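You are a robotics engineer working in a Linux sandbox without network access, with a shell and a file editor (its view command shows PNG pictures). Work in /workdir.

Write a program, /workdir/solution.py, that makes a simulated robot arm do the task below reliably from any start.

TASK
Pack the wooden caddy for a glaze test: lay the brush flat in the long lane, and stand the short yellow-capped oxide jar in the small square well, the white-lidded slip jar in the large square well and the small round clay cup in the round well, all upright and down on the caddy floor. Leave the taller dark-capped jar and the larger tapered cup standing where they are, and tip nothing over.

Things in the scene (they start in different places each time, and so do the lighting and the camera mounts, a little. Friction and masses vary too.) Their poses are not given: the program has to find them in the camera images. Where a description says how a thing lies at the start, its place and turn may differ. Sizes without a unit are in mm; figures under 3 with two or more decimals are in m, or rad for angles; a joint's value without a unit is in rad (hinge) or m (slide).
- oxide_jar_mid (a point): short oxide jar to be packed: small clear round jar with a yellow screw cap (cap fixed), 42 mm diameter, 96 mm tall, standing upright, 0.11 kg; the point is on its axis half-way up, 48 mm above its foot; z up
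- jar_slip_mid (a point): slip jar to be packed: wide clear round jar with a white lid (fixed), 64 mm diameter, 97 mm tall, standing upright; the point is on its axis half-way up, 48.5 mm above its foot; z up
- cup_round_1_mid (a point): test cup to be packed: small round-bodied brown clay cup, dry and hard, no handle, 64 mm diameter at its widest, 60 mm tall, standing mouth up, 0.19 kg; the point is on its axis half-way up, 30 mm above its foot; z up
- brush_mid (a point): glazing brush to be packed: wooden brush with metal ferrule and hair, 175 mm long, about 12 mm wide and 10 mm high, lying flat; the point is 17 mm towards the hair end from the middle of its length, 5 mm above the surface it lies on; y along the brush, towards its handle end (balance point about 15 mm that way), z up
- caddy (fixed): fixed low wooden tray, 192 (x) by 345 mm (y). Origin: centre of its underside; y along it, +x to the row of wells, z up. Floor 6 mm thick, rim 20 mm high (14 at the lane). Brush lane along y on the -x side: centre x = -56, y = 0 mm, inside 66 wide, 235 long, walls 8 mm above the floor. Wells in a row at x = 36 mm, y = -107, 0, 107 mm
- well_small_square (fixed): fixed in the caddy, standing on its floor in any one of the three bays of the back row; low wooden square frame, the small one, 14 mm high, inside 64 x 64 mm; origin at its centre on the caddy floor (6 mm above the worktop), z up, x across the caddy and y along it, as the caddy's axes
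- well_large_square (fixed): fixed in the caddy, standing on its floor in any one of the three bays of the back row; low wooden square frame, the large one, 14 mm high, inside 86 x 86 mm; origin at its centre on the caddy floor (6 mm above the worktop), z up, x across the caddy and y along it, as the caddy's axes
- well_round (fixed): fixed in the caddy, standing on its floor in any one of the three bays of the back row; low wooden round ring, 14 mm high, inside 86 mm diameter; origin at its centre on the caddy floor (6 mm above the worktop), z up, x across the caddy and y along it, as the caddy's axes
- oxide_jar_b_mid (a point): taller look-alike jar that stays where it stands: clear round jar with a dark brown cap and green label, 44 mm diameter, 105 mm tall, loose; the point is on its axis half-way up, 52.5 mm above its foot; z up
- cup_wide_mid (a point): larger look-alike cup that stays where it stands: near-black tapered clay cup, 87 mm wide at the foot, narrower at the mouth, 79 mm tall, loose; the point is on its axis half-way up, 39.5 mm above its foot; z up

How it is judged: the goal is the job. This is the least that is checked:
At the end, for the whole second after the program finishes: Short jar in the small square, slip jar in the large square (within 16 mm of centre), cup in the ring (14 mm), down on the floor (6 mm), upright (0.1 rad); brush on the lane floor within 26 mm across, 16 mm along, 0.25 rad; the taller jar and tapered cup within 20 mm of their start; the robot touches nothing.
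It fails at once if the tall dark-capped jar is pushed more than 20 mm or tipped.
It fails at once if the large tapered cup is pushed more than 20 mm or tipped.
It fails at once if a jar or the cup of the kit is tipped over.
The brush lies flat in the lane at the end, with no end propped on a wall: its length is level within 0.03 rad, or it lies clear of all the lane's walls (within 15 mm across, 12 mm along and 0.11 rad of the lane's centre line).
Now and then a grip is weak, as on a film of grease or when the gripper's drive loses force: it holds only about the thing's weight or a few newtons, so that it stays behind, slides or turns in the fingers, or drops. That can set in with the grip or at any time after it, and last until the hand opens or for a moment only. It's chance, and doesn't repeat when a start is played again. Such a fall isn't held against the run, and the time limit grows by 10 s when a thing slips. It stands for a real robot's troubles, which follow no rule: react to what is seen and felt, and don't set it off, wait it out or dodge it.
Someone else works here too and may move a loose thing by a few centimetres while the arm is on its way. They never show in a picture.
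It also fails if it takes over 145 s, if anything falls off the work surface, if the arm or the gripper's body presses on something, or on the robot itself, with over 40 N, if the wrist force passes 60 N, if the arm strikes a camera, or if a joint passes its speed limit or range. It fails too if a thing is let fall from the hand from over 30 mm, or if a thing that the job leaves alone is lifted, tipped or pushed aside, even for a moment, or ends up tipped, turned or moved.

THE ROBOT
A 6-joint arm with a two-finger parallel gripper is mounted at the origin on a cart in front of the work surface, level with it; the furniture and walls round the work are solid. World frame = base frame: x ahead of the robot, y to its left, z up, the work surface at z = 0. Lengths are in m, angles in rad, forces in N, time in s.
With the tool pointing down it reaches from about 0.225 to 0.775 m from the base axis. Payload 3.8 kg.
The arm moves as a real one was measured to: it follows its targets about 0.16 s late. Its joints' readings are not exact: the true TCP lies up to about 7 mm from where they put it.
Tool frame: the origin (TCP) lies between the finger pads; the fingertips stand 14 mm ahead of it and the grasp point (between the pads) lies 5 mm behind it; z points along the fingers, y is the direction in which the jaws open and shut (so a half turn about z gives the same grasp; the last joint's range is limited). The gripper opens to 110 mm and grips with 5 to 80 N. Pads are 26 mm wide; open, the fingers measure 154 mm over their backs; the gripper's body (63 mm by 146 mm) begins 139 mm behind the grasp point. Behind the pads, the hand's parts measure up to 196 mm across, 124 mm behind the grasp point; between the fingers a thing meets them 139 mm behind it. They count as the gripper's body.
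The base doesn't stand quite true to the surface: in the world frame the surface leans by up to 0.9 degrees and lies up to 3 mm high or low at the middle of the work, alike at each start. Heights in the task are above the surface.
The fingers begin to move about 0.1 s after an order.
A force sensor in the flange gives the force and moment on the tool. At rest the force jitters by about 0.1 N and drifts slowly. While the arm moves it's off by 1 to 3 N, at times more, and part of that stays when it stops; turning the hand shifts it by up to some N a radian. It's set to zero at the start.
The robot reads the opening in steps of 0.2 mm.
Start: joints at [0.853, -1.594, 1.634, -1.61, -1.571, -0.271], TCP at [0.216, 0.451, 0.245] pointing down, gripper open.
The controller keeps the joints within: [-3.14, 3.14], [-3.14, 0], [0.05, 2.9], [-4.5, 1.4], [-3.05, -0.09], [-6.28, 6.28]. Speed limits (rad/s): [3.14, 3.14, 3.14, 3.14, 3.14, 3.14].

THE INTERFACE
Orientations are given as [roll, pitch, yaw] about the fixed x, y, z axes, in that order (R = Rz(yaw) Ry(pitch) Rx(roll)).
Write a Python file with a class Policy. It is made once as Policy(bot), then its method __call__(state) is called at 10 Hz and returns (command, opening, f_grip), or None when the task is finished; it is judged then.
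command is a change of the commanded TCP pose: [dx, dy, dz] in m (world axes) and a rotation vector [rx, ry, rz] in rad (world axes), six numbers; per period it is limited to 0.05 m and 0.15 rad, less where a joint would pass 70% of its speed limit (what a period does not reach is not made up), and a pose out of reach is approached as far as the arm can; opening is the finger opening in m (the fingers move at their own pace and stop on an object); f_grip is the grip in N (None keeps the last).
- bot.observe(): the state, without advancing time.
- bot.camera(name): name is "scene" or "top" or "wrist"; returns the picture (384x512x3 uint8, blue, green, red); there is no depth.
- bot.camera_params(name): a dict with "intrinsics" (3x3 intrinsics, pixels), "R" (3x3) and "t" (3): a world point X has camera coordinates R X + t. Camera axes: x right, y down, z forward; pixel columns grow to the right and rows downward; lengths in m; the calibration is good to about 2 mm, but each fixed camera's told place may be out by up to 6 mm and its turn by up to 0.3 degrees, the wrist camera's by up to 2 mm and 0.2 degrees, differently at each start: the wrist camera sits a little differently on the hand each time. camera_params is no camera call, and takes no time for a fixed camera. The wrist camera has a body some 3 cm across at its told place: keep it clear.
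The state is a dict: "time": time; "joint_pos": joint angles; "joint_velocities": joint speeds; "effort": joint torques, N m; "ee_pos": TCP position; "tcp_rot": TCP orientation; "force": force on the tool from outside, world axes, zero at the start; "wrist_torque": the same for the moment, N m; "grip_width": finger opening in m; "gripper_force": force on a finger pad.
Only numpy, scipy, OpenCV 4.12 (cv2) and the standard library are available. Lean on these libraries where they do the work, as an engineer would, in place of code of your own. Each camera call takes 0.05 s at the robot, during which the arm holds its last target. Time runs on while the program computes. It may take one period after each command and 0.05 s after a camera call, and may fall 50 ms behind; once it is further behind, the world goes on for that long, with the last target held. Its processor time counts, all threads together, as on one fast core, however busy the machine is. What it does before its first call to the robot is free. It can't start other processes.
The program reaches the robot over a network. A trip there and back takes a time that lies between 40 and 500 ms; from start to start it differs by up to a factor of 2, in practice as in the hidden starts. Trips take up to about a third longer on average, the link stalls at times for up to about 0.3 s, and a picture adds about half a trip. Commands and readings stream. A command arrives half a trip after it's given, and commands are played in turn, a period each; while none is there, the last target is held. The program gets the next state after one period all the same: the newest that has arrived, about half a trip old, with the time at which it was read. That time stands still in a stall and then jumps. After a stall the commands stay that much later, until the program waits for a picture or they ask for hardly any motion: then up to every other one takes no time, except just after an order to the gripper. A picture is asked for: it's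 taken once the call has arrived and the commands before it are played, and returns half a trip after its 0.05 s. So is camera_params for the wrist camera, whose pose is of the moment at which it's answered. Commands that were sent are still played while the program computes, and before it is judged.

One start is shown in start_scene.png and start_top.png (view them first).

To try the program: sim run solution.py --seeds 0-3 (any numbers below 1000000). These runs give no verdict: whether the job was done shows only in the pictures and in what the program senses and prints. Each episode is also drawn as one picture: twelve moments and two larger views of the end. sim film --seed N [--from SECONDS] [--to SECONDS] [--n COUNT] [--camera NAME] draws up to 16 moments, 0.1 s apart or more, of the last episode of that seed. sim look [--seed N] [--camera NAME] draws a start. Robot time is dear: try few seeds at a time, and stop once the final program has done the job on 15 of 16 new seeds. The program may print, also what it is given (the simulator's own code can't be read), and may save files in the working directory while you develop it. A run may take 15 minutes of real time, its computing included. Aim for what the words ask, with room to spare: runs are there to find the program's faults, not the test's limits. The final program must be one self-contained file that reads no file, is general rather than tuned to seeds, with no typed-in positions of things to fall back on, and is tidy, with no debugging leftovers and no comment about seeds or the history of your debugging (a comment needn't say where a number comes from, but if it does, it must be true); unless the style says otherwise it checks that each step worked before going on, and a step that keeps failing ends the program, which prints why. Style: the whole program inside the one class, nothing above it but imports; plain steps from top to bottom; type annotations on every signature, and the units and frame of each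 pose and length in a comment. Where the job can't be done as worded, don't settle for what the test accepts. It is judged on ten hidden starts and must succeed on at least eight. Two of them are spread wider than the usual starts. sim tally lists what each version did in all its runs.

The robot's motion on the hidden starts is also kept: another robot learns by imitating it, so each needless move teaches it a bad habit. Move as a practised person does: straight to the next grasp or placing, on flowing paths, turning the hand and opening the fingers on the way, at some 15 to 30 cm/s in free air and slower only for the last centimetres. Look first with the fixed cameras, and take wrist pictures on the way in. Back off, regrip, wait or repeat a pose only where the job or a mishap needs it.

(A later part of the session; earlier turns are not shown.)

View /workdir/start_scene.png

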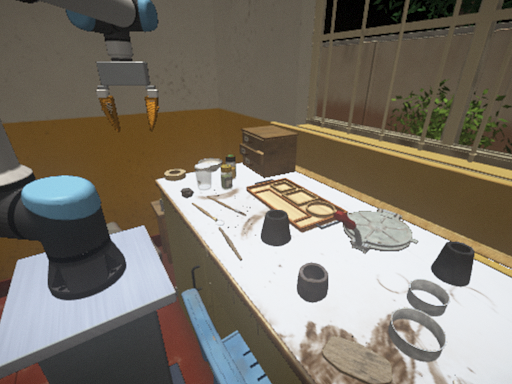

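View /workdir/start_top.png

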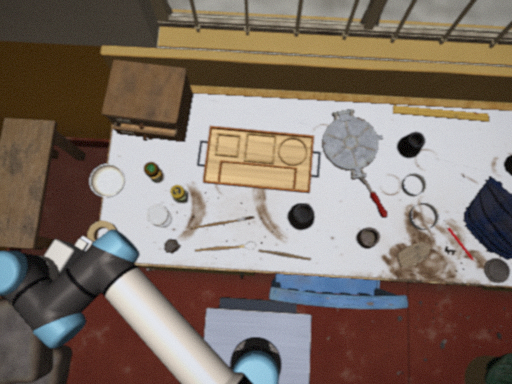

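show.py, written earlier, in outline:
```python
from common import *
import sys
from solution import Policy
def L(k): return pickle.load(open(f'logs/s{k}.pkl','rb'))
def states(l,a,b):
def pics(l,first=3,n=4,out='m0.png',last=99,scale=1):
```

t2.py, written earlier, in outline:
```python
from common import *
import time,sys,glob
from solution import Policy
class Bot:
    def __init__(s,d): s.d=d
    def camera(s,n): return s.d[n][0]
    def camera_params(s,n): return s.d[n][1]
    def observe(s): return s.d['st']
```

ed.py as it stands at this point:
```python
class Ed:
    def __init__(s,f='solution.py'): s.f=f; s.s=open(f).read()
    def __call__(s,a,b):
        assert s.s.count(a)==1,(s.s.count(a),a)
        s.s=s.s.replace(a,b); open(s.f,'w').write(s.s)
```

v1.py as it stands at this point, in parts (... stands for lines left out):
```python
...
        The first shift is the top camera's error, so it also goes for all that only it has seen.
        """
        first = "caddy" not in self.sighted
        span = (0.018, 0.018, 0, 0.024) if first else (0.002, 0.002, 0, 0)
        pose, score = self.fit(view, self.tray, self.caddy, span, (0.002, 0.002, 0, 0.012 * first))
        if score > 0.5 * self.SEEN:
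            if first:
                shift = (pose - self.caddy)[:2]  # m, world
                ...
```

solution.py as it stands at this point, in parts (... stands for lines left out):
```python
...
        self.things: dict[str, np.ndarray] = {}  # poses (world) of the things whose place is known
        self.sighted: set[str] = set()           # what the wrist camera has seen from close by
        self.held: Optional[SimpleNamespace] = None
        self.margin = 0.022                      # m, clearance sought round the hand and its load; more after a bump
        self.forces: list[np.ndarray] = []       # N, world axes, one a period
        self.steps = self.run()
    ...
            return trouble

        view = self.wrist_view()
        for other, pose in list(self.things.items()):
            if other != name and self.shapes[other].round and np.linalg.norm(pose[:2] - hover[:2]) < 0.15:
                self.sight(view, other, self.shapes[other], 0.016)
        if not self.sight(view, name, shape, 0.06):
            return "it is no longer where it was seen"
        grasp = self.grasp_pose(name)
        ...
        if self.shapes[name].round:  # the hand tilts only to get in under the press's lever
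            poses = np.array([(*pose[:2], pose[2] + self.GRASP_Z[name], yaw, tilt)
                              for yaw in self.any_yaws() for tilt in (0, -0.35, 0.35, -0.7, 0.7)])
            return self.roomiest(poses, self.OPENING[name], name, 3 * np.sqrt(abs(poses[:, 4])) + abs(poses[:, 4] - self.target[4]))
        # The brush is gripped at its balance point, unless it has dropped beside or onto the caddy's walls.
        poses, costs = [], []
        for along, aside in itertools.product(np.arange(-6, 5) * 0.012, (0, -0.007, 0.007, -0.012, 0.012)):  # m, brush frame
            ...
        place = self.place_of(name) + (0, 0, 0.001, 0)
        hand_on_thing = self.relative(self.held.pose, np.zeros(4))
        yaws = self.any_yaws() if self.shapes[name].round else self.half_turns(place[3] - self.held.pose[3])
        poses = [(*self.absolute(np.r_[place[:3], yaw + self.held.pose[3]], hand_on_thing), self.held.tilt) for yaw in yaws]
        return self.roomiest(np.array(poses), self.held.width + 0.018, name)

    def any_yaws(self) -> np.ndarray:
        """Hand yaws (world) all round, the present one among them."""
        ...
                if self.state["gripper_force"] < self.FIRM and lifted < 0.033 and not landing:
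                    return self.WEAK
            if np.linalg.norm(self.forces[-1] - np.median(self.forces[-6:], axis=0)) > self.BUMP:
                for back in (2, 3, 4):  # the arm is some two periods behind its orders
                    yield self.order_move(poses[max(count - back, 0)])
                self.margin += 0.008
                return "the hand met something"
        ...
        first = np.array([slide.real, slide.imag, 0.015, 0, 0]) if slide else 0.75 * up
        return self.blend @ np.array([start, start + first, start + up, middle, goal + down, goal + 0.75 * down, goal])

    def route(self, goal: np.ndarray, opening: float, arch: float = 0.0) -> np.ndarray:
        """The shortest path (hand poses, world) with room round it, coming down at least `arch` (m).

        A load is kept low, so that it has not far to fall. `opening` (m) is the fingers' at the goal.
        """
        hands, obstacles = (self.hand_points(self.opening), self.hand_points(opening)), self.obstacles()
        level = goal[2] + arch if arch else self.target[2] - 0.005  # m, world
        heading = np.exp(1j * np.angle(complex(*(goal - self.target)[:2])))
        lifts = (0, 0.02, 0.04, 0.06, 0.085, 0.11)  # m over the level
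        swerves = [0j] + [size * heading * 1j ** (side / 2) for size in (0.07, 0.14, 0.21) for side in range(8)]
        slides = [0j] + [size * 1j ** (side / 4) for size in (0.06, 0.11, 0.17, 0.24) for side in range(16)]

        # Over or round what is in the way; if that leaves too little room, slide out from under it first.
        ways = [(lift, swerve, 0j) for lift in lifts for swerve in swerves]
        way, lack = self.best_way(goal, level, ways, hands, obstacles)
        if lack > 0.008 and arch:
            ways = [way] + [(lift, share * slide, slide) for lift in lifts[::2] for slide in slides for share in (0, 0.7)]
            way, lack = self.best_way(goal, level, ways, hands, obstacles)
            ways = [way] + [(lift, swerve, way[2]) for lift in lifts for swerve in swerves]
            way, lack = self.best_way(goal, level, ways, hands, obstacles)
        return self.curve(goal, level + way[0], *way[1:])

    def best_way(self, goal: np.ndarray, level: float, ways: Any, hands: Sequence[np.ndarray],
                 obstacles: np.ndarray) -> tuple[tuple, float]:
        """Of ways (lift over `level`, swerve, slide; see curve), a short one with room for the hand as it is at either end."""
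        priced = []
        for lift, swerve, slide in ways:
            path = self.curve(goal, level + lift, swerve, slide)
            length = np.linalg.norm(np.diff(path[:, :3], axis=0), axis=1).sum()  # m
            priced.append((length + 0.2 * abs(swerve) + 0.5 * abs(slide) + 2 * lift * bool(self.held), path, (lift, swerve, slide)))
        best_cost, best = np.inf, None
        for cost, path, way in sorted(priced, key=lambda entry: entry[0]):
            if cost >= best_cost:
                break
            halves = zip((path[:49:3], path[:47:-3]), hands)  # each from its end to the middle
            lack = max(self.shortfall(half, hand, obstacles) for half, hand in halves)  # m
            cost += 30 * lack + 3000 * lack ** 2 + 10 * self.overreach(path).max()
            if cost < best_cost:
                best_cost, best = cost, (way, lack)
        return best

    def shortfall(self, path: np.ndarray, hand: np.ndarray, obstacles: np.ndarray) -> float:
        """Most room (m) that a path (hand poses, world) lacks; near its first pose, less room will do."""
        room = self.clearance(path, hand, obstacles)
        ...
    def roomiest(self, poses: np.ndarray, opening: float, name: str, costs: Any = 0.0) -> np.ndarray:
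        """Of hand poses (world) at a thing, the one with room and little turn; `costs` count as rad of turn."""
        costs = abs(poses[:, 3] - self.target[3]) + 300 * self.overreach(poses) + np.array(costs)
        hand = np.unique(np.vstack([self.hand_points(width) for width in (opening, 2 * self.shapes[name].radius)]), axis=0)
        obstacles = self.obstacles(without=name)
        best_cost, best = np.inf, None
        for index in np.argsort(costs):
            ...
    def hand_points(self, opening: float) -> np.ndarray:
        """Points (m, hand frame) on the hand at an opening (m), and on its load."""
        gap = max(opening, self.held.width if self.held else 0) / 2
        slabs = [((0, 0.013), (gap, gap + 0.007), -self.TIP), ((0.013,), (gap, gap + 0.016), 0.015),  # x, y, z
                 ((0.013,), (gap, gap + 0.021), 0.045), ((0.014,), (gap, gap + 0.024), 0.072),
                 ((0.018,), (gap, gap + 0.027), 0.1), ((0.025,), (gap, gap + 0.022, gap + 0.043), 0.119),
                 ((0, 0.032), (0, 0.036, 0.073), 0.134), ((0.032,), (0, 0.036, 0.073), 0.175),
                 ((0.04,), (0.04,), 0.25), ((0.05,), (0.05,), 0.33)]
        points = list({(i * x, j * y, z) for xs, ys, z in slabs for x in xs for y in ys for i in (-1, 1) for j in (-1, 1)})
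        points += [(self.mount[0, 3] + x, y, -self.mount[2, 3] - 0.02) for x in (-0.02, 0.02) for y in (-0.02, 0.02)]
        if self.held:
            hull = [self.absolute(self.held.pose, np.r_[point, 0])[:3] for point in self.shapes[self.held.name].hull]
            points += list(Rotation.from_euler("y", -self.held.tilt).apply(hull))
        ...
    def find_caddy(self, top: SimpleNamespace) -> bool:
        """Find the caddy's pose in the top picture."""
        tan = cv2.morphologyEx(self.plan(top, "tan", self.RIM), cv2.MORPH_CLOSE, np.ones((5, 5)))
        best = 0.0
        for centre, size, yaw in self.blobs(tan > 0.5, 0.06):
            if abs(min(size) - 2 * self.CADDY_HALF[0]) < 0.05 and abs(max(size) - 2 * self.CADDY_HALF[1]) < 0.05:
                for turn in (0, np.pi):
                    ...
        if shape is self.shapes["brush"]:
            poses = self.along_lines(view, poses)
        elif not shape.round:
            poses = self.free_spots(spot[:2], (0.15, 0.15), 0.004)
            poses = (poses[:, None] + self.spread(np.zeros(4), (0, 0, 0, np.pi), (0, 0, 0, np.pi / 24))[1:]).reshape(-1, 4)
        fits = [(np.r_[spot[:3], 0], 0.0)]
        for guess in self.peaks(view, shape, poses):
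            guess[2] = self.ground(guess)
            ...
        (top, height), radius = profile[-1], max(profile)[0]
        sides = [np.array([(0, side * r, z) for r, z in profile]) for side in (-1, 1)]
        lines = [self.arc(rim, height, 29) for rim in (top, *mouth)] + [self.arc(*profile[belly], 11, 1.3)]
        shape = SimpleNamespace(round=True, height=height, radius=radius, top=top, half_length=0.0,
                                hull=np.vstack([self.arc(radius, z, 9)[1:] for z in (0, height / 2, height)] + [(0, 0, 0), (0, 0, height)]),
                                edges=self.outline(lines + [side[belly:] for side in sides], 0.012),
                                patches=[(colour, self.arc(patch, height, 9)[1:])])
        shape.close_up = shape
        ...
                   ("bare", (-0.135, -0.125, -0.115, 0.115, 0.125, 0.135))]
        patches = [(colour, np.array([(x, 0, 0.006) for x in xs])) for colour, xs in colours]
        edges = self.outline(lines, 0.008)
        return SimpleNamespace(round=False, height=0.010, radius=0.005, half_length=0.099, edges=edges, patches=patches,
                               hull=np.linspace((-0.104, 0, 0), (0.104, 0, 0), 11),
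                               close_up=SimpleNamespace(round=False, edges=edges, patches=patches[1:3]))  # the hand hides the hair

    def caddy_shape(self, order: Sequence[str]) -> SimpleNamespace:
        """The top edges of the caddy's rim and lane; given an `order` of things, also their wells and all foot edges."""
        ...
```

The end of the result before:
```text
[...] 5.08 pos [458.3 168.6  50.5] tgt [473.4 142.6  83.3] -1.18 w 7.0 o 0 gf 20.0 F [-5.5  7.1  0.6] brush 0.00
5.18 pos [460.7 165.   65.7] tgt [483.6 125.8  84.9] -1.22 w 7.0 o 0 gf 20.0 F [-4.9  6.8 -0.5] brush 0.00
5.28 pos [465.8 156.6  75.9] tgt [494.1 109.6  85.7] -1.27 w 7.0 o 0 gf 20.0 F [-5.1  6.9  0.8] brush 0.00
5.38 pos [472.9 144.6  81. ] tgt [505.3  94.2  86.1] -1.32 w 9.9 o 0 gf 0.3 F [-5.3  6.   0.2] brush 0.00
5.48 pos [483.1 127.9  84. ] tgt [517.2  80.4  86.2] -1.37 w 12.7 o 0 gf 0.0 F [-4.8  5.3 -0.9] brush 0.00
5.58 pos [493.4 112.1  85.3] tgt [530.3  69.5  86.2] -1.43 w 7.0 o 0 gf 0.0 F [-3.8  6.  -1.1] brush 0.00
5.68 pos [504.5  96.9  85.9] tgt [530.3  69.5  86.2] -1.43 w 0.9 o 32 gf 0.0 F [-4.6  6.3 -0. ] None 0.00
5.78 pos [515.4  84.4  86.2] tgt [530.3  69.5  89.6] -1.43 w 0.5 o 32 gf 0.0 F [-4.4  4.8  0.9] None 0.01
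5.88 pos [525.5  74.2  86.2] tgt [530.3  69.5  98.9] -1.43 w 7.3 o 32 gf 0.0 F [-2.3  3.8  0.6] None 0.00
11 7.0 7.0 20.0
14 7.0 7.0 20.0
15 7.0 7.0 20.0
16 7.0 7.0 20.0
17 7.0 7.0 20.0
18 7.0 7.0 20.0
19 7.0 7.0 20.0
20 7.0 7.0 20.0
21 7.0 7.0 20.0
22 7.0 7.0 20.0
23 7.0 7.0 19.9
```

```bash
cd /workdir && export OMP_NUM_THREADS=1 OPENBLAS_NUM_THREADS=1 && cat > t17.py <<'E'
from show import *
import t2,time
for k in (11,14,15,16,17,18,19,20,21,22,23):
    l=L(k);Q=t2.start(k)[0];T=dict(Q.things);H=[f for f in l['fits'] if f[5][0]==.06];truth={f[1]:f[3] for f in H};o=[];tm=0
    for vn,nm,g,p,sc,span in H:
        v=P.make_view(*l['views'][vn][1:]);T.pop(nm,None);t=time.process_time()
        for n,g in T.items():
            if n=='brush':continue
            q,s=P.fit(v,P.shapes[n],g,(.045,.045,0,0),(.002,.002,0,0));e=np.linalg.norm((q-truth.get(n,l['things'][n]))[:2])*1e3
            if s>.25:o.append(f'{n[:4]} {s:.2f}/{e:.0f}'+('!!' if e>15 else ''))
        tm=max(tm,time.process_time()-t)
    print(k,round(tm,3),' '.join(o))
E
python3 t17.py
```

```text
11 0.011 tape 0.62/0 cup 0.56/1 tall 0.65/11
14 0.012 tape 0.58/1 cup 0.56/1 tall 0.64/0 tape 0.43/0
15 0.008 tall 0.38/4 tape 0.64/0 tall 0.68/0
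16 0.01 oxid 0.68/2 tall 0.59/0 slip 0.57/1 tape 0.35/0
17 0.011 tape 0.56/1 slip 0.51/1 tall 0.53/0 tape 0.55/0
18 0.011 cup 0.58/2 tape 0.72/6
19 0.009 oxid 0.33/1 cup 0.57/1
20 0.011 tape 0.58/0 slip 0.66/1 tape 0.30/1
21 0.01 tall 0.60/1 tape 0.65/0 cup 0.59/3
22 0.01 tape 0.25/2 tall 0.67/2 oxid 0.70/1 tall 0.58/0
23 0.01 tall 0.51/0 oxid 0.29/1 tape 0.59/0
```

```bash
cd /workdir && export OMP_NUM_THREADS=1 OPENBLAS_NUM_THREADS=1 && python3 - <<'E'
from ed import Ed
rep=Ed()
rep('''        for other, pose in list(self.things.items()):
            if other != name and self.shapes[other].round and np.linalg.norm(pose[:2] - hover[:2]) < 0.15:
                self.sight(view, other, self.shapes[other], 0.016)
''','''        for other in self.things.keys() - {name, "brush"}:  # someone may have moved them
            self.sight(view, other, self.shapes[other], 0.045)
''')
rep('''                for back in (2, 3, 4):  # the arm is some two periods behind its orders
''','''                for back in range(1, 5):  # the arm is over two periods behind its orders
''')
s=rep.s
a=s.index('    def route(');b=s.index('    def shortfall(')
rep(s[a:b],'''    def route(self, goal: np.ndarray, opening: float, arch: float = 0.0) -> np.ndarray:
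        """A short path (hand poses, world) with room round it, coming down at least `arch` (m).

        `opening` (m) is the fingers' at the goal. Without an arch it is a last approach.
        """
        level = goal[2] + arch if arch else self.target[2] - 0.005  # m, world
        levels = level + np.array([0, 0.02, 0.04, 0.06, 0.085, 0.11])
        heading = np.exp(1j * np.angle(complex(*(goal - self.target)[:2])))
        swerves = [0j] + [size * heading * 1j ** (side / 2) for size in (0.07, 0.14, 0.21) for side in range(8)]
        slides = [size * 1j ** (side / 4) for size in (0.06, 0.11, 0.17, 0.24) for side in range(16)]

        # Go over or round what is in the way. If that leaves too little room, first slide out from under it.
        way, lack = self.best_way(goal, opening, list(itertools.product(levels, swerves, [0j])))
        if arch and lack > 0.008:
            ways = [(level, share * slide, slide) for level in levels[::2] for slide in slides for share in (0, 0.7)]
            way, lack = self.best_way(goal, opening, [way] + ways)
            way, lack = self.best_way(goal, opening, [way] + list(itertools.product(levels, swerves, way[2:])))
        return self.curve(goal, *way)

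    def best_way(self, goal: np.ndarray, opening: float, ways: list[tuple]) -> tuple[tuple, float]:
        """The best of ways (level, swerve, slide; see curve) to a goal, and the room (m) that it lacks.

        A load is kept low, so that it has not far to fall.
        """
        hands, obstacles = (self.hand_points(self.opening), self.hand_points(opening)), self.obstacles()
        paths = np.array([self.curve(goal, *way) for way in ways])
        costs = np.linalg.norm(np.diff(paths[..., :3], axis=1), axis=2).sum(axis=1)  # m
        costs += np.abs(ways) @ (2 * bool(self.held), 0.2, 0.5)
        best_cost, best = np.inf, None
        for index in np.argsort(costs):
            if costs[index] >= best_cost:
                break
            halves = paths[index, :49:3], paths[index, :47:-3]  # each from its end to the middle
            lack = max(self.shortfall(half, hand, obstacles) for half, hand in zip(halves, hands))
            cost = costs[index] + 30 * lack + 3000 * lack ** 2 + 10 * self.overreach(paths[index]).max()
            if cost < best_cost:
                best_cost, best = cost, (ways[index], lack)
        return best

''')
rep('''            return self.roomiest(poses, self.OPENING[name], name, 3 * np.sqrt(abs(poses[:, 4])) + abs(poses[:, 4] - self.target[4]))
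''','''            costs = 3 * np.sqrt(abs(poses[:, 4])) + abs(poses[:, 4] - self.target[4])
            return self.roomiest(poses, self.OPENING[name], name, costs)
''')
rep('''        poses = [(*self.absolute(np.r_[place[:3], yaw + self.held.pose[3]], hand_on_thing), self.held.tilt) for yaw in yaws]
''','''        poses = [(*self.absolute(np.r_[place[:3], yaw + self.held.pose[3]], hand_on_thing), self.held.tilt)
                 for yaw in yaws]
''')
rep('''        hand = np.unique(np.vstack([self.hand_points(width) for width in (opening, 2 * self.shapes[name].radius)]), axis=0)
''','''        hand = np.vstack([self.hand_points(opening), self.hand_points(2 * self.shapes[name].radius)])  # open and shut
''')
rep('''        slabs = [((0, 0.013), (gap, gap + 0.007), -self.TIP), ((0.013,), (gap, gap + 0.016), 0.015),  # x, y, z
''','''        # Cross-sections from the fingertips to the wrist: x and y either side of the middle, and z.
        slabs = [((0, 0.013), (gap, gap + 0.007), -self.TIP), ((0.013,), (gap, gap + 0.016), 0.015),
''')
rep('''for x in (-0.02, 0.02) for y in (-0.02, 0.02)]
''','''for x in (-0.02, 0.02) for y in (-0.02, 0.02)]  # camera
''')
rep('''                                hull=np.vstack([self.arc(radius, z, 9)[1:] for z in (0, height / 2, height)] + [(0, 0, 0), (0, 0, height)]),
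''','''                                hull=np.vstack(rings + [(0, 0, 0), (0, 0, height)]),
''')
rep('''        shape = SimpleNamespace(round=True,''','''        rings = [self.arc(radius, z, 9)[1:] for z in (0, height / 2, height)]
        shape = SimpleNamespace(round=True,''')
rep('''        self.margin = 0.022                      # m, clearance sought round the hand and its load; more after a bump''','''        self.margin = 0.022                      # m, room sought round the hand and its load; more after a bump''')
E
awk 'length>122{print NR": "length": "$0}' solution.py; python3 -m pyflakes solution.py 2>&1 | head; python3 t14.py '[18]' "['slip jar','cup']" | awk '/<<</ || NR%8==0'
```

```text
181: 125:         for along, aside in itertools.product(np.arange(-6, 5) * 0.012, (0, -0.007, 0.007, -0.012, 0.012)):  # m, brush frame
453: 123:         points = list({(i * x, j * y, z) for xs, ys, z in slabs for x in xs for y in ys for i in (-1, 1) for j in (-1, 1)})
454: 127:         points += [(self.mount[0, 3] + x, y, -self.mount[2, 3] - 0.02) for x in (-0.02, 0.02) for y in (-0.02, 0.02)]  # camera
466: 125:             walls += [(0, side * (half_y - 0.0035), half_x, 0.0035, 0.02), (0, side * (half_y + 0.013), 0.043, 0.013, 0.018),
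542: 127:                     pose, score = self.fit(top, self.caddy_shape(()), guess, (0.009, 0.009, 0, 0.03), (0.003, 0.003, 0, 0.015))
578: 123:             poses = (poses[:, None] + self.spread(np.zeros(4), (0, 0, 0, np.pi), (0, 0, 0, np.pi / 24))[1:]).reshape(-1, 4)
584: 125:             fits.append(self.fit(view, shape, guess, (0.008, 0.008, 0, 0.09), (0.002, 0.002, 0, 0 if shape.round else 0.03)))
611: 131:         along = sum(self.sample(view, "line", self.pixels(view, grid, np.c_[x * np.cos(yaws), x * np.sin(yaws), 0 * yaws + 0.006]))
662: 132:         span, step = ((0.018, 0.018, 0, 0.024), (0.002, 0.002, 0, 0.012)) if first else ((0.002, 0.002, 0, 0), (0.001, 0.001, 0, 0))
681: 128:         slid, slid_score = self.fit(view, shape, guess - (0, 0, 0.018, 0), (0.003, 0.003, 0.027, 0), (0.0015, 0.0015, 0.003, 0))
819: 123:     def visible_mean(self, view: SimpleNamespace, pixels: np.ndarray, values: np.ndarray, shown: Any = True) -> np.ndarray:
829: 123:         matrices = np.stack([cos * x + sin * y, cos * y - sin * x, 0 * cos + z, poses[:, :3] @ (x, y, z) + shift], axis=-1)
879: 131:                                close_up=SimpleNamespace(round=False, edges=edges, patches=patches[1:3]))  # the hand hides the hair
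18 slip jar -20 0 [16 15 15 14 29] yaw -2.69 tilt 0.00 len 0.75 up 66 cpu [0.03 0.01 0.12] 
18 slip jar 50 -55 [28 22 22 22 50] yaw -4.26 tilt 0.00 len 0.71 up 66 cpu [0.02 0.01 0.11] 
18 slip jar 50 0 [30 29 12  5 16] yaw -2.69 tilt -0.35 len 0.92 up 66 cpu [0.03 0.03 0.29]   <<<
18 cup -50 -25 [24 10 10 10 99] yaw -2.69 tilt 0.00 len 0.66 up 106 cpu [0.01 0.01 0.04] 
18 cup -50 0 [21  5  5  5 77] yaw -3.09 tilt 0.00 len 0.65 up 106 cpu [0.01 0.01 0.05]   <<<
18 cup -20 55 [48 43 43 30 99] yaw -3.22 tilt 0.35 len 0.47 up 66 cpu [0.01 0.02 0.01] 
18 cup 50 0 [41 12 12 12 20] yaw -2.56 tilt 0.70 len 0.63 up 106 cpu [0.05 0.05 0.23] 
18 cup 50 25 [37 28 30 30  3] yaw -3.48 tilt 0.70 len 0.72 up 106 cpu [0.08 0.1  0.37]   <<<
```

```bash
cd /workdir && export OMP_NUM_THREADS=1 OPENBLAS_NUM_THREADS=1 && python3 - <<'E'
from ed import Ed
rep=Ed()
rep('''        for along, aside in itertools.product(np.arange(-6, 5) * 0.012, (0, -0.007, 0.007, -0.012, 0.012)):  # m, brush frame
''','''        for along, aside in itertools.product(np.arange(-6, 5) * 0.012, (0, -0.007, 0.007, -0.012, 0.012)):  # m
''')
rep('''        points = list({(i * x, j * y, z) for xs, ys, z in slabs for x in xs for y in ys for i in (-1, 1) for j in (-1, 1)})
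        points += [(self.mount[0, 3] + x, y, -self.mount[2, 3] - 0.02) for x in (-0.02, 0.02) for y in (-0.02, 0.02)]  # camera
''','''        corners = list(itertools.product((-1, 1), repeat=2))
        points = list({(i * x, j * y, z) for xs, ys, z in slabs for x in xs for y in ys for i, j in corners})
        points += [(self.mount[0, 3] + 0.02 * i, 0.02 * j, -self.mount[2, 3] - 0.02) for i, j in corners]  # the camera
''')
rep('''            walls += [(0, side * (half_y - 0.0035), half_x, 0.0035, 0.02), (0, side * (half_y + 0.013), 0.043, 0.013, 0.018),
                      (self.LANE_X, side * (lane_y + 0.003), lane_x, 0.003, 0.014)]''','''            walls += [(0, side * (half_y - 0.0035), half_x, 0.0035, 0.02),  # the caddy's end, its handle, the lane's end
                      (0, side * (half_y + 0.013), 0.043, 0.013, 0.018),
                      (self.LANE_X, side * (lane_y + 0.003), lane_x, 0.003, 0.014)]''')
rep('''                    pose, score = self.fit(top, self.caddy_shape(()), guess, (0.009, 0.009, 0, 0.03), (0.003, 0.003, 0, 0.015))
''','''                    pose, score = self.fit(top, walls, guess, (0.009, 0.009, 0, 0.03), (0.003, 0.003, 0, 0.015))
''')
rep('''        best = 0.0
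        for centre''','''        walls, best = self.caddy_shape(()), 0.0
        for centre''')
rep('''            poses = self.free_spots(spot[:2], (0.15, 0.15), 0.004)
            poses = (poses[:, None] + self.spread(np.zeros(4), (0, 0, 0, np.pi), (0, 0, 0, np.pi / 24))[1:]).reshape(-1, 4)
''','''            turns = np.outer(np.arange(-23, 25) * np.pi / 24, (0, 0, 0, 1))
            poses = (self.free_spots(spot[:2], (0.15, 0.15), 0.004)[:, None] + turns).reshape(-1, 4)
''')
rep('''            fits.append(self.fit(view, shape, guess, (0.008, 0.008, 0, 0.09), (0.002, 0.002, 0, 0 if shape.round else 0.03)))
''','''            step = (0.002, 0.002, 0, 0 if shape.round else 0.03)
            fits.append(self.fit(view, shape, guess, (0.008, 0.008, 0, 0.09), step))
''')
rep('''        along = sum(self.sample(view, "line", self.pixels(view, grid, np.c_[x * np.cos(yaws), x * np.sin(yaws), 0 * yaws + 0.006]))
                    for x in (-0.09, -0.06, -0.03, 0.03, 0.09))  # m, brush frame
''','''        ring = np.c_[np.cos(yaws), np.sin(yaws), np.zeros_like(yaws)]
        along = sum(self.sample(view, "line", self.pixels(view, grid, x * ring + (0, 0, 0.006)))
                    for x in (-0.09, -0.06, -0.03, 0.03, 0.09))  # m, brush frame
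''')
rep('''        span, step = ((0.018, 0.018, 0, 0.024), (0.002, 0.002, 0, 0.012)) if first else ((0.002, 0.002, 0, 0), (0.001, 0.001, 0, 0))
''','''        span = (0.018, 0.018, 0, 0.024) if first else (0.002, 0.002, 0, 0)
        step = (0.002, 0.002, 0, 0.012) if first else (0.001, 0.001, 0, 0)
''')
rep('''        slid, slid_score = self.fit(view, shape, guess - (0, 0, 0.018, 0), (0.003, 0.003, 0.027, 0), (0.0015, 0.0015, 0.003, 0))
''','''        lower = guess - (0, 0, 0.018, 0)
        slid, slid_score = self.fit(view, shape, lower, (0.003, 0.003, 0.027, 0), (0.0015, 0.0015, 0.003, 0))
''')
rep('''    def visible_mean(self, view: SimpleNamespace, pixels: np.ndarray, values: np.ndarray, shown: Any = True) -> np.ndarray:''','''    def visible_mean(self, view: SimpleNamespace, pixels: np.ndarray, values: np.ndarray,
                     shown: Any = True) -> np.ndarray:''')
rep('''        matrices = np.stack([cos * x + sin * y, cos * y - sin * x, 0 * cos + z, poses[:, :3] @ (x, y, z) + shift], axis=-1)
''','''        origins = poses[:, :3] @ (x, y, z) + shift
        matrices = np.stack([cos * x + sin * y, cos * y - sin * x, np.broadcast_to(z, origins.shape), origins], axis=-1)
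''')
rep('''        return SimpleNamespace(round=False, height=0.010, radius=0.005, half_length=0.099, edges=edges, patches=patches,
                               hull=np.linspace((-0.104, 0, 0), (0.104, 0, 0), 11),
                               close_up=SimpleNamespace(round=False, edges=edges, patches=patches[1:3]))  # the hand hides the hair
''','''        close_up = SimpleNamespace(round=False, edges=edges, patches=patches[1:3])  # the hand hides the hair
        return SimpleNamespace(round=False, height=0.010, radius=0.005, half_length=0.099, edges=edges, patches=patches,
                               hull=np.linspace((-0.104, 0, 0), (0.104, 0, 0), 11), close_up=close_up)
''')
E
cat > t18.py <<'E'
from t2 import *
from types import SimpleNamespace as NS
P,d,r,t=start(22);rng=np.random.default_rng(int(sys.argv[1]));W=[];bad=0
for trial in range(int(sys.argv[2])):
    P.caddy=np.r_[rng.uniform(.55,.69),rng.uniform(.02,.11),P.TABLE,rng.uniform(-.3,.3)];P.things={};P.held=None;P.target=P.start.copy();P.opening=.11
    if P.caddy[0]>.62: P.caddy[1]=min(P.caddy[1],.06)
    for n in ['brush']+[n for n in P.shapes if n!='brush']:
        while 1:
            p=np.r_[rng.uniform(.35,.5),rng.uniform(-.1,.22),P.TABLE,rng.choice([-1,1])*np.pi/2+rng.uniform(-.9,.9)] if n=='brush' else np.r_[rng.uniform(.35,.63),rng.uniform(-.4,.41),P.TABLE,0]
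            hull=P.shapes[n].hull*(1,1,0)+(0,0,.005);m=P.margin;P.margin=.06;g=P.clearance(np.r_[p,0][None],hull,P.obstacles()).min();P.margin=m
            if g>.025 and not(n!='brush' and .45<p[0]<.58 and abs(p[1]+.31)<.05):break
        P.things[n]=p
    todo=list(P.GRASP_Z)
    while todo:
        name=min(todo,key=P.urgency);todo.remove(name);sh=P.shapes[name];op=P.OPENING[name];out=[]
        def chk(path,o0,o1,wo=''):
            ob=P.obstacles(wo);ob=ob[ob[:,7]>.03]
            g=min(P.clearance(path[:49],P.hand_points(o0),ob).min(),P.clearance(path[49:],P.hand_points(o1),ob).min(),.099)
            out.append(g*1e3);P.target=path[-1].copy();P.opening=o1;return np.hypot(*path[:,:2].T).max()
        t=time.process_time()
        h=P.grasp_pose(name);h+=(P.things[name][2]+max(sh.height+.035,.075)+P.TIP-h[2])*P.backwards(h)
        r0=chk(P.route(h,op,arch=.02),P.opening,op);g=P.grasp_pose(name);chk(P.route(g,op),op,op,name)
        w=2*sh.radius-.003;P.opening=0;P.held=NS(name=name,width=w,pose=P.relative(g,P.things.pop(name)),tilt=g[4],grasp=g)
        rl=P.release_pose(name);rl[2]+=.044;r1=chk(P.route(rl,0,arch=.015),0,0);rl=P.release_pose(name);P.target=rl;P.things[name]=P.absolute(rl,P.held.pose);P.held=None;P.opening=w+.018
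        W.append((*out,max(r0,r1),abs(g[4])>0))
        if min(out)<8 or max(r0,r1)>.775: print(trial,name,np.round(out),np.round(g,2),round(max(r0,r1),3))
W=np.array(W);print(len(W),np.percentile(W[:,:3],[1,5,20],axis=0).round(),W[:,3].max(),W[:,4].mean())
E
python3 t18.py 0 120; awk 'length>122' solution.py
```

```text
0 slip jar [ 7. 56. 53.] [ 0.42  0.31  0.08 -2.5   0.  ] 0.716
0 oxide jar [ 7. 57. 25.] [ 0.46  0.41  0.07 -2.5   0.  ] 0.716
1 oxide jar [ 7. 20. 22.] [ 0.41 -0.33  0.07 -1.13 -0.35] 0.595
1 slip jar [ 8. 34. 39.] [ 0.42  0.32  0.08 -1.13  0.  ] 0.633
2 slip jar [ 7. 99. 54.] [ 0.37  0.19  0.08 -1.7   0.  ] 0.645
2 cup [ 7. 22. 21.] [ 0.54  0.38  0.04 -1.83  0.  ] 0.656
3 slip jar [ 7. 22. 28.] [ 0.58  0.33  0.08 -0.56  0.  ] 0.666
3 oxide jar [ 7. 25. 21.] [ 0.44  0.41  0.07 -0.69  0.  ] 0.601
4 oxide jar [ 7.  8. 24.] [ 0.45 -0.26  0.07 -1.44  0.  ] 0.685
4 slip jar [ 7. 34. 21.] [ 0.36 -0.27  0.08 -1.44  0.  ] 0.668
5 cup [ 7. 34. 34.] [ 0.55  0.33  0.04 -1.54  0.  ] 0.715
5 slip jar [ 7. 26. 29.] [ 0.48 -0.19  0.08 -1.14  0.  ] 0.726
6 cup [ 7. 26. 26.] [ 0.41  0.36  0.04 -1.52  0.  ] 0.607
6 slip jar [ 7. 24. 20.] [ 0.38 -0.4   0.08 -1.65  0.  ] 0.607
7 cup [ 7. 26. 26.] [ 0.45 -0.15  0.04 -1.58  0.  ] 0.639
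7 slip jar [ 7. 50. 25.] [ 0.51  0.4   0.08 -1.58  0.  ] 0.679
8 oxide jar [ 7. 61. 41.] [ 0.42  0.36  0.07 -1.82  0.  ] 0.651
8 slip jar [ 7. 21. 19.] [ 0.39 -0.39  0.08 -1.82  0.  ] 0.698
9 cup [ 7. 99. 40.] [ 0.42  0.3   0.04 -1.63  0.  ] 0.669
9 oxide jar [ 7. 66. 43.] [ 0.41 -0.05  0.07 -1.5   0.  ] 0.654
10 oxide jar [ 7. 99. 27.] [ 0.43  0.35  0.07 -1.86  0.  ] 0.664
10 cup [ 7. 27. 27.] [ 0.54 -0.39  0.04 -1.46  0.  ] 0.725
11 cup [ 7. 18. 24.] [ 0.54 -0.22  0.04 -1.03  0.  ] 0.651
11 slip jar [ 7. 56. 22.] [ 0.58 -0.39  0.08 -0.77  0.  ] 0.707
12 oxide jar [ 7. 23. 23.] [ 0.61  0.36  0.07 -2.88  0.  ] 0.706
12 slip jar [ 7. 99. 36.] [ 0.36  0.4   0.08 -2.88  0.  ] 0.706
13 slip jar [ 7. 25. 25.] [ 0.35 -0.31  0.08 -0.97  0.  ] 0.725
13 oxide jar [ 7. 99. 19.] [ 0.39  0.4   0.07 -0.97  0.  ] 0.701
14 cup [ 7. 20. 20.] [ 0.41 -0.29  0.04 -1.6  -0.35] 0.608
14 slip jar [ 8. 56. 26.] [ 0.57 -0.39  0.08 -1.21  0.  ] 0.754
15 oxide jar [ 7. 17. 23.] [ 0.58  0.34  0.07 -1.54  0.  ] 0.667
15 cup [ 7. 99. 38.] [ 0.44  0.29  0.04 -1.54  0.  ] 0.684
16 slip jar [ 7. 99. 52.] [ 0.38 -0.2   0.08 -1.98  0.  ] 0.668
16 oxide jar [ 7. 99. 41.] [ 0.49  0.32  0.07 -1.98  0.  ] 0.668
17 oxide jar [ 7. 90. 28.] [ 0.4  -0.16  0.07 -2.03  0.  ] 0.701
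17 slip jar [ 7. 99. 51.] [ 0.38  0.12  0.08 -2.03  0.  ] 0.725
18 slip jar [ 7. 15. 13.] [ 0.4  -0.33  0.08 -0.28  0.  ] 0.632
18 oxide jar [ 7. 16. 16.] [ 0.46 -0.39  0.07 -1.33  0.  ] 0.658
19 slip jar [ 7. 25. 22.] [ 0.42 -0.35  0.08 -1.78  0.35] 0.655
19 oxide jar [ 8. 99. 45.] [ 0.42  0.31  0.07 -1.78  0.  ] 0.655
20 oxide jar [ 7. 24. 26.] [ 0.6  -0.39  0.07 -0.66  0.  ] 0.756
20 slip jar [ 7. 26. 29.] [ 0.52 -0.39  0.08 -0.92  0.  ] 0.717
21 brush [17.  8. 20.] [ 0.35  0.12  0.02 -0.96  0.  ] 0.522
21 oxide jar [ 7. 27. 19.] [ 0.61  0.33  0.07 -2.94  0.  ] 0.692
21 cup [ 7. 44. 23.] [ 0.52  0.36  0.04 -2.94  0.  ] 0.633
22 brush [13.  5. 17.] [ 0.37  0.04  0.02 -1.92  0.  ] 0.613
22 cup [ 7. 99. 31.] [ 0.45  0.38  0.04 -1.09  0.  ] 0.725
22 oxide jar [ 7. 20. 21.] [ 0.43 -0.35  0.07 -1.49  0.35] 0.725
23 slip jar [ 7. 99. 50.] [ 0.39  0.24  0.08 -1.4   0.  ] 0.669
23 cup [ 6. 76. 54.] [ 0.36 -0.23  0.04 -1.4   0.  ] 0.684
24 oxide jar [ 7. 49. 37.] [ 0.45 -0.21  0.07 -1.86  0.  ] 0.607
24 slip jar [ 7. 26. 32.] [ 0.56  0.36  0.08 -1.86  0.  ] 0.661
25 slip jar [ 7. 48. 32.] [ 0.54  0.33  0.08 -1.56  0.  ] 0.661
25 cup [ 7. 99. 38.] [ 0.39  0.38  0.04 -1.56  0.  ] 0.661
26 brush [12.  2. 14.] [ 0.44  0.17  0.02 -1.72  0.  ] 0.538
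26 slip jar [ 7. 99. 26.] [ 0.4   0.39  0.08 -1.85  0.  ] 0.68
26 cup [ 7. 25. 34.] [ 0.59 -0.39  0.04 -1.72  0.  ] 0.722
27 slip jar [ 8. 19. 19.] [ 0.4  -0.39  0.08 -1.87  0.  ] 0.733
27 oxide jar [ 7. 99. 21.] [ 0.36  0.41  0.07 -1.87  0.  ] 0.707
28 slip jar [ 7. 22. 23.] [ 0.51 -0.24  0.08 -1.82  0.  ] 0.724
28 oxide jar [ 7. 99. 22.] [ 0.37 -0.14  0.07 -1.82  0.  ] 0.724
29 brush [22.  3. 15.] [ 0.45  0.21  0.02 -1.09  0.  ] 0.631
29 slip jar [ 7. 99. 58.] [ 0.37 -0.14  0.08 -1.44  0.  ] 0.738
29 oxide jar [ 7. 21. 25.] [ 0.53 -0.39  0.07 -1.17  0.  ] 0.724
30 cup [ 7. 13. 23.] [ 0.54 -0.22  0.04 -1.09  0.  ] 0.664
30 oxide jar [ 7. 22. 25.] [ 0.38 -0.24  0.07 -1.22  0.  ] 0.648
31 oxide jar [ 7. 42. 47.] [ 0.38 -0.09  0.07 -1.69  0.  ] 0.661
31 cup [ 7. 39. 23.] [ 0.6  -0.39  0.04 -1.69  0.  ] 0.721
32 cup [ 7. 28. 23.] [ 0.52  0.4   0.04 -1.86  0.  ] 0.692
32 slip jar [ 7. 28. 21.] [ 0.53 -0.39  0.08 -1.47  0.  ] 0.776
33 slip jar [ 7. 41. 41.] [ 0.38 -0.26  0.08 -1.36  0.  ] 0.715
33 oxide jar [ 7. 99. 36.] [ 0.45  0.28  0.07 -1.36  0.  ] 0.695
34 slip jar [ 7. 99. 75.] [ 0.36 -0.12  0.08 -1.6   0.  ] 0.675
34 oxide jar [ 7. 19. 26.] [ 0.62  0.4   0.07 -2.65  0.35] 0.734
35 oxide jar [ 7. 78. 36.] [ 0.4  -0.21  0.07 -0.94  0.  ] 0.589
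35 slip jar [ 7. 22. 22.] [ 0.62  0.35  0.08 -0.02  0.  ] 0.71
36 slip jar [ 7. 99. 54.] [ 0.42  0.37  0.08 -1.62  0.  ] 0.664
36 cup [ 7. 28. 28.] [ 0.51 -0.4   0.04 -1.36  0.  ] 0.732
37 slip jar [ 7. 34. 27.] [ 0.4  -0.24  0.08 -1.86  0.  ] 0.653
37 oxide jar [ 7. 99. 36.] [ 0.35  0.34  0.07 -1.86  0.  ] 0.641
38 cup [ 7. 99. 29.] [ 0.38  0.36  0.04 -1.31  0.  ] 0.667
38 oxide jar [ 7. 79. 34.] [ 0.43 -0.18  0.07 -1.31  0.  ] 0.667
39 slip jar [ 7. 50. 32.] [ 0.41 -0.13  0.08 -1.86  0.  ] 0.662
39 oxide jar [ 7. 41. 36.] [ 0.51 -0.22  0.07 -1.86  0.  ] 0.681
40 oxide jar [ 7. 30. 30.] [ 0.46 -0.37  0.07 -1.53  0.35] 0.674
40 slip jar [ 8. 99. 48.] [ 0.35  0.38  0.08 -1.53  0.  ] 0.625
41 oxide jar [ 7. 65. 53.] [ 0.46  0.3   0.07 -1.61  0.  ] 0.592
41 slip jar [ 7. 32. 47.] [ 0.55  0.4   0.08 -1.61  0.  ] 0.679
42 cup [ 7. 99. 28.] [ 0.36  0.39  0.04 -1.44  0.  ] 0.679
42 oxide jar [ 7. 21. 21.] [ 0.36 -0.36  0.07 -2.23  0.  ] 0.679
43 cup [ 7. 26. 26.] [ 0.43 -0.24  0.04 -1.7   0.  ] 0.708
43 oxide jar [ 7. 19. 19.] [ 0.53 -0.37  0.07 -1.3   0.  ] 0.724
44 oxide jar [ 7. 22. 22.] [ 0.5  -0.39  0.07 -1.41  0.  ] 0.692
44 slip jar [ 7. 99. 55.] [ 0.4   0.4   0.08 -1.41  0.  ] 0.622
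45 cup [ 7. 99. 52.] [ 0.47 -0.16  0.04 -1.02  0.  ] 0.69
45 slip jar [ 7. 33. 35.] [ 0.46  0.37  0.08 -0.76  0.  ] 0.69
46 oxide jar [ 7. 49. 34.] [ 0.47  0.41  0.07 -1.7   0.  ] 0.714
46 cup [ 7. 99. 49.] [ 0.37  0.1   0.04 -1.7   0.  ] 0.684
47 slip jar [ 7. 22. 22.] [ 0.61  0.3   0.08 -0.12  0.  ] 0.681
47 oxide jar [ 7. 23. 27.] [ 0.37  0.38  0.07 -0.25  0.  ] 0.599
48 cup [ 6. 41. 28.] [ 0.45  0.41  0.04 -1.86  0.  ] 0.753
48 oxide jar [ 7. 22. 27.] [ 0.47 -0.25  0.07 -1.6   0.  ] 0.708
49 oxide jar [ 7. 22. 22.] [ 0.4  -0.33  0.07 -1.07 -0.35] 0.645
49 cup [ 8. 37. 15.] [ 0.45 -0.39  0.04 -1.07  0.35] 0.683
50 oxide jar [ 7. 23. 23.] [ 0.61  0.33  0.07 -2.9   0.  ] 0.694
50 cup [ 7. 99. 37.] [ 0.45  0.31  0.04 -2.9   0.  ] 0.647
51 slip jar [ 7. 25. 36.] [ 0.5  -0.21  0.08 -0.65  0.  ] 0.678
51 oxide jar [ 7. 34. 31.] [ 0.37 -0.26  0.07 -0.65  0.  ] 0.66
52 slip jar [ 7. 21. 21.] [ 0.52 -0.39  0.08 -1.46  0.  ] 0.698
52 oxide jar [ 7. 22. 22.] [ 0.36 -0.28  0.07 -1.46  0.  ] 0.655
53 cup [ 7. 99. 27.] [ 0.46  0.34  0.04 -1.28  0.  ] 0.662
53 slip jar [ 7. 49. 25.] [ 0.55 -0.39  0.08 -1.28  0.  ] 0.679
54 oxide jar [ 7. 46. 39.] [ 0.48 -0.17  0.07 -1.44  0.  ] 0.661
54 slip jar [ 7. 24. 23.] [ 0.43 -0.27  0.08 -1.44  0.  ] 0.667
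55 cup [ 7. 44. 30.] [ 0.5   0.28  0.04 -1.78  0.  ] 0.726
55 oxide jar [ 7. 46. 36.] [ 0.54  0.35  0.07 -1.78  0.  ] 0.688
56 cup [ 7. 32. 27.] [ 0.44 -0.19  0.04 -1.51  0.  ] 0.648
56 oxide jar [ 7.  7. 12.] [ 0.43 -0.3   0.07 -2.29  0.7 ] 0.648
57 slip jar [ 7. 28. 25.] [ 0.46  0.26  0.08 -1.46  0.  ] 0.702
57 cup [ 7. 99. 52.] [ 0.4  -0.15  0.04 -1.46  0.  ] 0.702
58 slip jar [ 7. 46. 34.] [ 0.43 -0.23  0.08 -0.96  0.  ] 0.647
58 oxide jar [ 7. 18. 18.] [ 0.44 -0.4   0.07 -1.22  0.  ] 0.666
59 oxide jar [ 7. 62. 53.] [ 0.45  0.21  0.07 -1.41  0.  ] 0.695
59 slip jar [ 7. 50. 46.] [ 0.53  0.32  0.08 -1.41  0.  ] 0.681
60 slip jar [ 7. 38. 27.] [ 0.48  0.36  0.08 -0.79  0.  ] 0.618
60 cup [ 6. 23. 23.] [ 0.42 -0.25  0.04 -0.79  0.  ] 0.618
61 oxide jar [ 7. 23. 28.] [ 0.4   0.29  0.07 -1.4   0.  ] 0.623
61 cup [ 7. 24. 21.] [ 0.46 -0.37  0.04 -1.4   0.35] 0.67
62 slip jar [ 7. 48. 36.] [ 0.48 -0.22  0.08 -1.65  0.  ] 0.672
62 cup [ 7. 99. 28.] [ 0.39  0.23  0.04 -1.52  0.  ] 0.672
63 cup [ 7. 23. 27.] [ 0.48 -0.25  0.04 -1.61  0.  ] 0.697
63 oxide jar [ 7. 49. 21.] [ 0.43 -0.38  0.07 -1.61  0.35] 0.68
64 cup [ 7. 99. 45.] [ 0.43  0.22  0.04 -1.71  0.  ] 0.642
64 slip jar [ 7. 99. 46.] [ 0.35  0.09  0.08 -1.71  0.  ] 0.677
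65 cup [ 6. 28. 38.] [ 0.59  0.38  0.04 -2.25  0.35] 0.721
65 oxide jar [ 8. 99. 28.] [ 0.39  0.39  0.07 -2.51  0.  ] 0.692
66 oxide jar [ 7. 19. 28.] [ 0.44 -0.2   0.07 -2.25  0.  ] 0.643
66 slip jar [ 7. 99. 55.] [ 0.38  0.36  0.08 -2.25  0.  ] 0.676
67 cup [ 7. 22. 23.] [ 0.51  0.35  0.04 -1.56  0.  ] 0.634
67 oxide jar [ 7. 99. 47.] [ 0.44  0.41  0.07 -1.43  0.  ] 0.627
68 slip jar [ 7. 63. 22.] [ 0.62 -0.39  0.08 -1.54  0.  ] 0.738
68 cup [ 7. 23. 27.] [ 0.44 -0.33  0.04 -2.06  0.7 ] 0.738
69 cup [ 7. 64. 33.] [ 0.4   0.17  0.04 -1.85  0.  ] 0.685
69 slip jar [ 7. 99. 45.] [ 0.36  0.08  0.08 -1.85  0.  ] 0.726
70 cup [ 5. 99. 24.] [ 0.39  0.4   0.04 -2.83  0.  ] 0.654
70 slip jar [ 7. 34. 22.] [ 0.36 -0.18  0.08 -2.96  0.  ] 0.654
71 cup [ 6. 24. 27.] [ 0.62 -0.39  0.04 -2.63  0.  ] 0.73
71 slip jar [ 7. 20. 21.] [ 0.46 -0.38  0.08 -2.1   0.35] 0.739
72 slip jar [ 7. 99. 42.] [ 0.4   0.21  0.08 -1.33  0.  ] 0.632
72 cup [ 7. 26. 42.] [ 0.55 -0.14  0.04 -1.33  0.  ] 0.645
73 slip jar [ 7. 59. 36.] [ 0.45 -0.23  0.08 -1.39  0.  ] 0.659
73 oxide jar [ 7. 33. 31.] [ 0.56  0.37  0.07 -1.78  0.  ] 0.669
74 slip jar [ 7. 99. 54.] [ 0.4   0.17  0.08 -1.57  0.  ] 0.672
74 cup [ 7. 20. 33.] [ 0.59  0.4   0.04 -2.1   0.35] 0.709
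75 oxide jar [ 7. 23. 31.] [ 0.44 -0.15  0.07 -1.5   0.  ] 0.721
75 slip jar [ 7. 78. 29.] [ 0.37 -0.22  0.08 -1.5   0.  ] 0.702
76 cup [ 7. 99. 55.] [ 0.41 -0.19  0.04 -1.29  0.  ] 0.702
76 slip jar [ 7. 26. 26.] [ 0.55  0.37  0.08 -1.55  0.  ] 0.702
77 cup [ 6. 99. 40.] [ 0.39  0.37  0.04 -1.85  0.  ] 0.678
77 slip jar [ 7. 18. 18.] [ 0.4  -0.38  0.08 -1.85  0.  ] 0.678
78 oxide jar [ 7. 25. 25.] [ 0.55 -0.36  0.07 -1.25  0.  ] 0.726
78 cup [ 7. 23. 19.] [ 0.36 -0.4   0.04 -1.64  0.  ] 0.672
79 slip jar [ 7. 24. 25.] [ 0.54 -0.4   0.08 -1.67  0.  ] 0.777
79 oxide jar [ 7. 22. 23.] [ 0.47  0.31  0.07 -1.54  0.  ] 0.726
80 slip jar [ 7. 40. 29.] [ 0.47  0.25  0.08 -1.61  0.  ] 0.642
80 cup [ 7. 20. 20.] [ 0.36 -0.33  0.04 -0.44  0.  ] 0.642
81 slip jar [ 7. 99. 54.] [ 0.44  0.4   0.08 -1.62  0.  ] 0.624
81 cup [ 7. 26. 21.] [ 0.38 -0.31  0.04 -1.49 -0.35] 0.624
82 slip jar [ 7. 21. 34.] [ 0.56  0.28  0.08 -1.75  0.  ] 0.636
82 cup [ 7. 28. 29.] [ 0.48  0.35  0.04 -1.88  0.  ] 0.636
83 oxide jar [ 7. 99. 54.] [ 0.39 -0.03  0.07 -1.58  0.  ] 0.696
83 cup [ 7. 19. 19.] [ 0.43 -0.35  0.04 -1.58  0.35] 0.681
84 cup [ 6. 54. 22.] [ 0.44  0.41  0.04 -1.84  0.  ] 0.744
84 oxide jar [ 7. 46. 24.] [ 0.41 -0.38  0.07 -1.84  0.35] 0.701
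85 slip jar [ 7. 99. 51.] [ 0.44 -0.19  0.08 -1.49  0.  ] 0.648
85 oxide jar [ 7. 99. 28.] [ 0.41  0.35  0.07 -1.49  0.  ] 0.648
86 cup [ 7. 99. 48.] [ 0.5  -0.13  0.04 -2.27  0.  ] 0.747
86 oxide jar [ 7. 99. 50.] [ 0.39  0.02  0.07 -2.4   0.  ] 0.718
87 slip jar [ 7. 99. 36.] [ 0.52 -0.17  0.08 -2.48  0.  ] 0.739
87 oxide jar [ 7. 20. 20.] [ 0.39 -0.33  0.07 -2.22  0.35] 0.739
88 oxide jar [ 7. 22. 19.] [ 0.43 -0.3   0.07 -1.28 -0.35] 0.725
88 slip jar [ 8. 99. 44.] [ 0.42  0.28  0.08 -1.28  0.  ] 0.746
89 oxide jar [ 7. 22. 22.] [ 0.36 -0.32  0.07 -0.56  0.  ] 0.705
89 slip jar [ 7. 99. 23.] [ 0.42  0.37  0.08 -0.56  0.  ] 0.684
90 cup [ 7. 34. 25.] [ 0.38 -0.26  0.04 -1.39  0.  ] 0.662
90 oxide jar [ 7. 21. 20.] [ 0.41 -0.33  0.07 -1.   -0.35] 0.612
91 oxide jar [ 7. 27. 36.] [ 0.43 -0.09  0.07 -0.82  0.  ] 0.734
91 slip jar [ 7. 99. 23.] [ 0.43  0.35  0.08 -0.82  0.  ] 0.723
92 cup [ 7. 99. 40.] [ 0.37  0.39  0.04 -1.38  0.  ] 0.664
92 oxide jar [ 7. 11. 19.] [ 0.43 -0.26  0.07 -0.86  0.  ] 0.664
93 cup [ 7. 35. 36.] [ 0.44 -0.24  0.04 -1.65  0.  ] 0.642
93 oxide jar [ 7. 22. 22.] [ 0.35 -0.32  0.07 -0.86  0.  ] 0.618
94 brush [16.  3. 15.] [ 0.48  0.11  0.02 -0.84  0.  ] 0.611
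94 slip jar [ 7. 99. 34.] [ 0.5   0.32  0.08 -2.59  0.  ] 0.727
94 cup [ 7. 24. 24.] [ 0.45 -0.32  0.04 -2.59  0.7 ] 0.727
95 slip jar [ 7. 18. 29.] [ 0.57  0.3   0.08 -1.5   0.  ] 0.68
95 cup [ 7. 21. 21.] [ 0.55 -0.39  0.04 -1.5   0.  ] 0.714
96 oxide jar [ 7. 43. 52.] [ 0.35 -0.25  0.07 -1.46  0.  ] 0.599
96 cup [ 7. 25. 25.] [ 0.45 -0.31  0.04 -0.67 -0.7 ] 0.599
97 oxide jar [ 7. 19. 30.] [ 0.58 -0.17  0.07 -1.2   0.  ] 0.635
97 cup [ 7. 29. 29.] [ 0.5  -0.23  0.04 -1.2   0.  ] 0.646
98 cup [ 7. 32. 36.] [ 0.46 -0.24  0.04 -1.57  0.  ] 0.668
98 slip jar [ 7. 33. 46.] [ 0.55  0.37  0.08 -1.57  0.  ] 0.678
99 cup [ 7. 32. 29.] [ 0.51  0.35  0.04 -1.69  0.  ] 0.632
99 slip jar [ 7. 99. 54.] [ 0.38  0.36  0.08 -1.69  0.  ] 0.657
100 cup [ 7. 27. 26.] [ 0.4   0.33  0.04 -2.31  0.  ] 0.69
100 oxide jar [ 7. 42. 25.] [ 0.63 -0.4   0.07 -2.31  0.  ] 0.755
101 slip jar [ 7. 19. 25.] [ 0.51 -0.39  0.08 -0.99  0.  ] 0.718
101 cup [ 7. 25. 21.] [ 0.43 -0.37  0.04 -1.26  0.35] 0.735
102 slip jar [ 7. 41. 22.] [ 0.44 -0.22  0.08 -1.59  0.  ] 0.706
102 oxide jar [ 7. 30. 24.] [ 0.57 -0.38  0.07 -1.59  0.  ] 0.754
103 slip jar [ 7. 99. 49.] [ 0.36  0.01  0.08 -1.57  0.  ] 0.681
103 cup [ 7. 26. 37.] [ 0.6   0.39  0.04 -2.35  0.35] 0.714
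104 cup [ 7. 17. 17.] [ 0.6   0.37  0.04 -2.67  0.  ] 0.702
104 oxide jar [ 7. 58. 48.] [ 0.49 -0.18  0.07 -2.54  0.  ] 0.649
105 cup [ 7. 59. 34.] [ 0.4  -0.19  0.04 -1.55  0.  ] 0.644
105 oxide jar [ 7. 28. 28.] [ 0.52 -0.38  0.07 -1.16  0.  ] 0.714
106 slip jar [ 7. 20. 20.] [ 0.62  0.31  0.08 -0.11  0.  ] 0.687
106 oxide jar [ 7. 25. 22.] [ 0.38  0.37  0.07 -0.11  0.  ] 0.61
107 slip jar [ 7. 99. 36.] [ 0.4  -0.17  0.08 -1.75  0.  ] 0.666
107 oxide jar [ 7. 23. 22.] [ 0.35  0.35  0.07 -2.53  0.  ] 0.666
108 cup [ 7. 20. 24.] [ 0.58  0.35  0.04 -2.43  0.  ] 0.68
108 oxide jar [ 7. 22. 22.] [ 0.4  -0.28  0.07 -1.39  0.  ] 0.656
109 cup [ 7. 48. 53.] [ 0.49 -0.21  0.04 -1.48  0.  ] 0.711
109 slip jar [ 7. 99. 39.] [ 0.36  0.34  0.08 -1.48  0.  ] 0.711
110 oxide jar [ 7. 22. 22.] [ 0.43 -0.18  0.07 -1.15  0.  ] 0.617
110 slip jar [ 7. 20. 25.] [ 0.59  0.4   0.08 -2.59  0.35] 0.711
111 oxide jar [ 7. 49. 40.] [ 0.54  0.33  0.07 -1.64  0.  ] 0.652
111 cup [ 7. 21. 22.] [ 0.56 -0.38  0.04 -1.38  0.  ] 0.71
112 oxide jar [ 7. 55. 23.] [ 0.43 -0.22  0.07 -1.68  0.  ] 0.715
112 slip jar [ 7. 44. 25.] [ 0.54  0.34  0.08 -1.68  0.  ] 0.741
113 oxide jar [ 7. 91. 27.] [ 0.39  0.28  0.07 -1.25  0.  ] 0.731
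113 cup [ 6. 99. 52.] [ 0.37 -0.17  0.04 -1.25  0.  ] 0.73
114 slip jar [ 7. 25. 18.] [ 0.54 -0.39  0.08 -0.75  0.  ] 0.7
114 oxide jar [ 7. 99. 22.] [ 0.41  0.31  0.07 -0.75  0.  ] 0.59
115 slip jar [ 7. 52. 43.] [ 0.42 -0.24  0.08 -1.3   0.  ] 0.75
115 oxide jar [ 7. 16. 22.] [ 0.62  0.41  0.07 -2.74  0.7 ] 0.744
116 cup [ 7. 52. 28.] [ 0.4   0.01  0.04 -1.62  0.  ] 0.721
116 slip jar [ 7. 55. 21.] [ 0.36 -0.23  0.08 -1.62  0.  ] 0.738
117 slip jar [ 7. 62. 34.] [ 0.48 -0.22  0.08 -1.43  0.  ] 0.639
117 oxide jar [ 7. 16. 16.] [ 0.4  -0.38  0.07 -1.96  0.  ] 0.634
118 slip jar [ 7. 41. 41.] [ 0.53  0.41  0.08 -1.57  0.  ] 0.668
118 cup [ 7. 21. 17.] [ 0.39 -0.33  0.04 -1.31 -0.35] 0.63
119 slip jar [ 7. 33. 25.] [ 0.56  0.28  0.08 -1.47  0.  ] 0.697
119 cup [ 7. 26. 21.] [ 0.45 -0.37  0.04 -1.47  0.35] 0.708
480 [[ 6.  8. 15.]
 [ 7. 16. 20.]
 [ 7. 23. 23.]] 0.7772066847758091 0.06458333333333334
```

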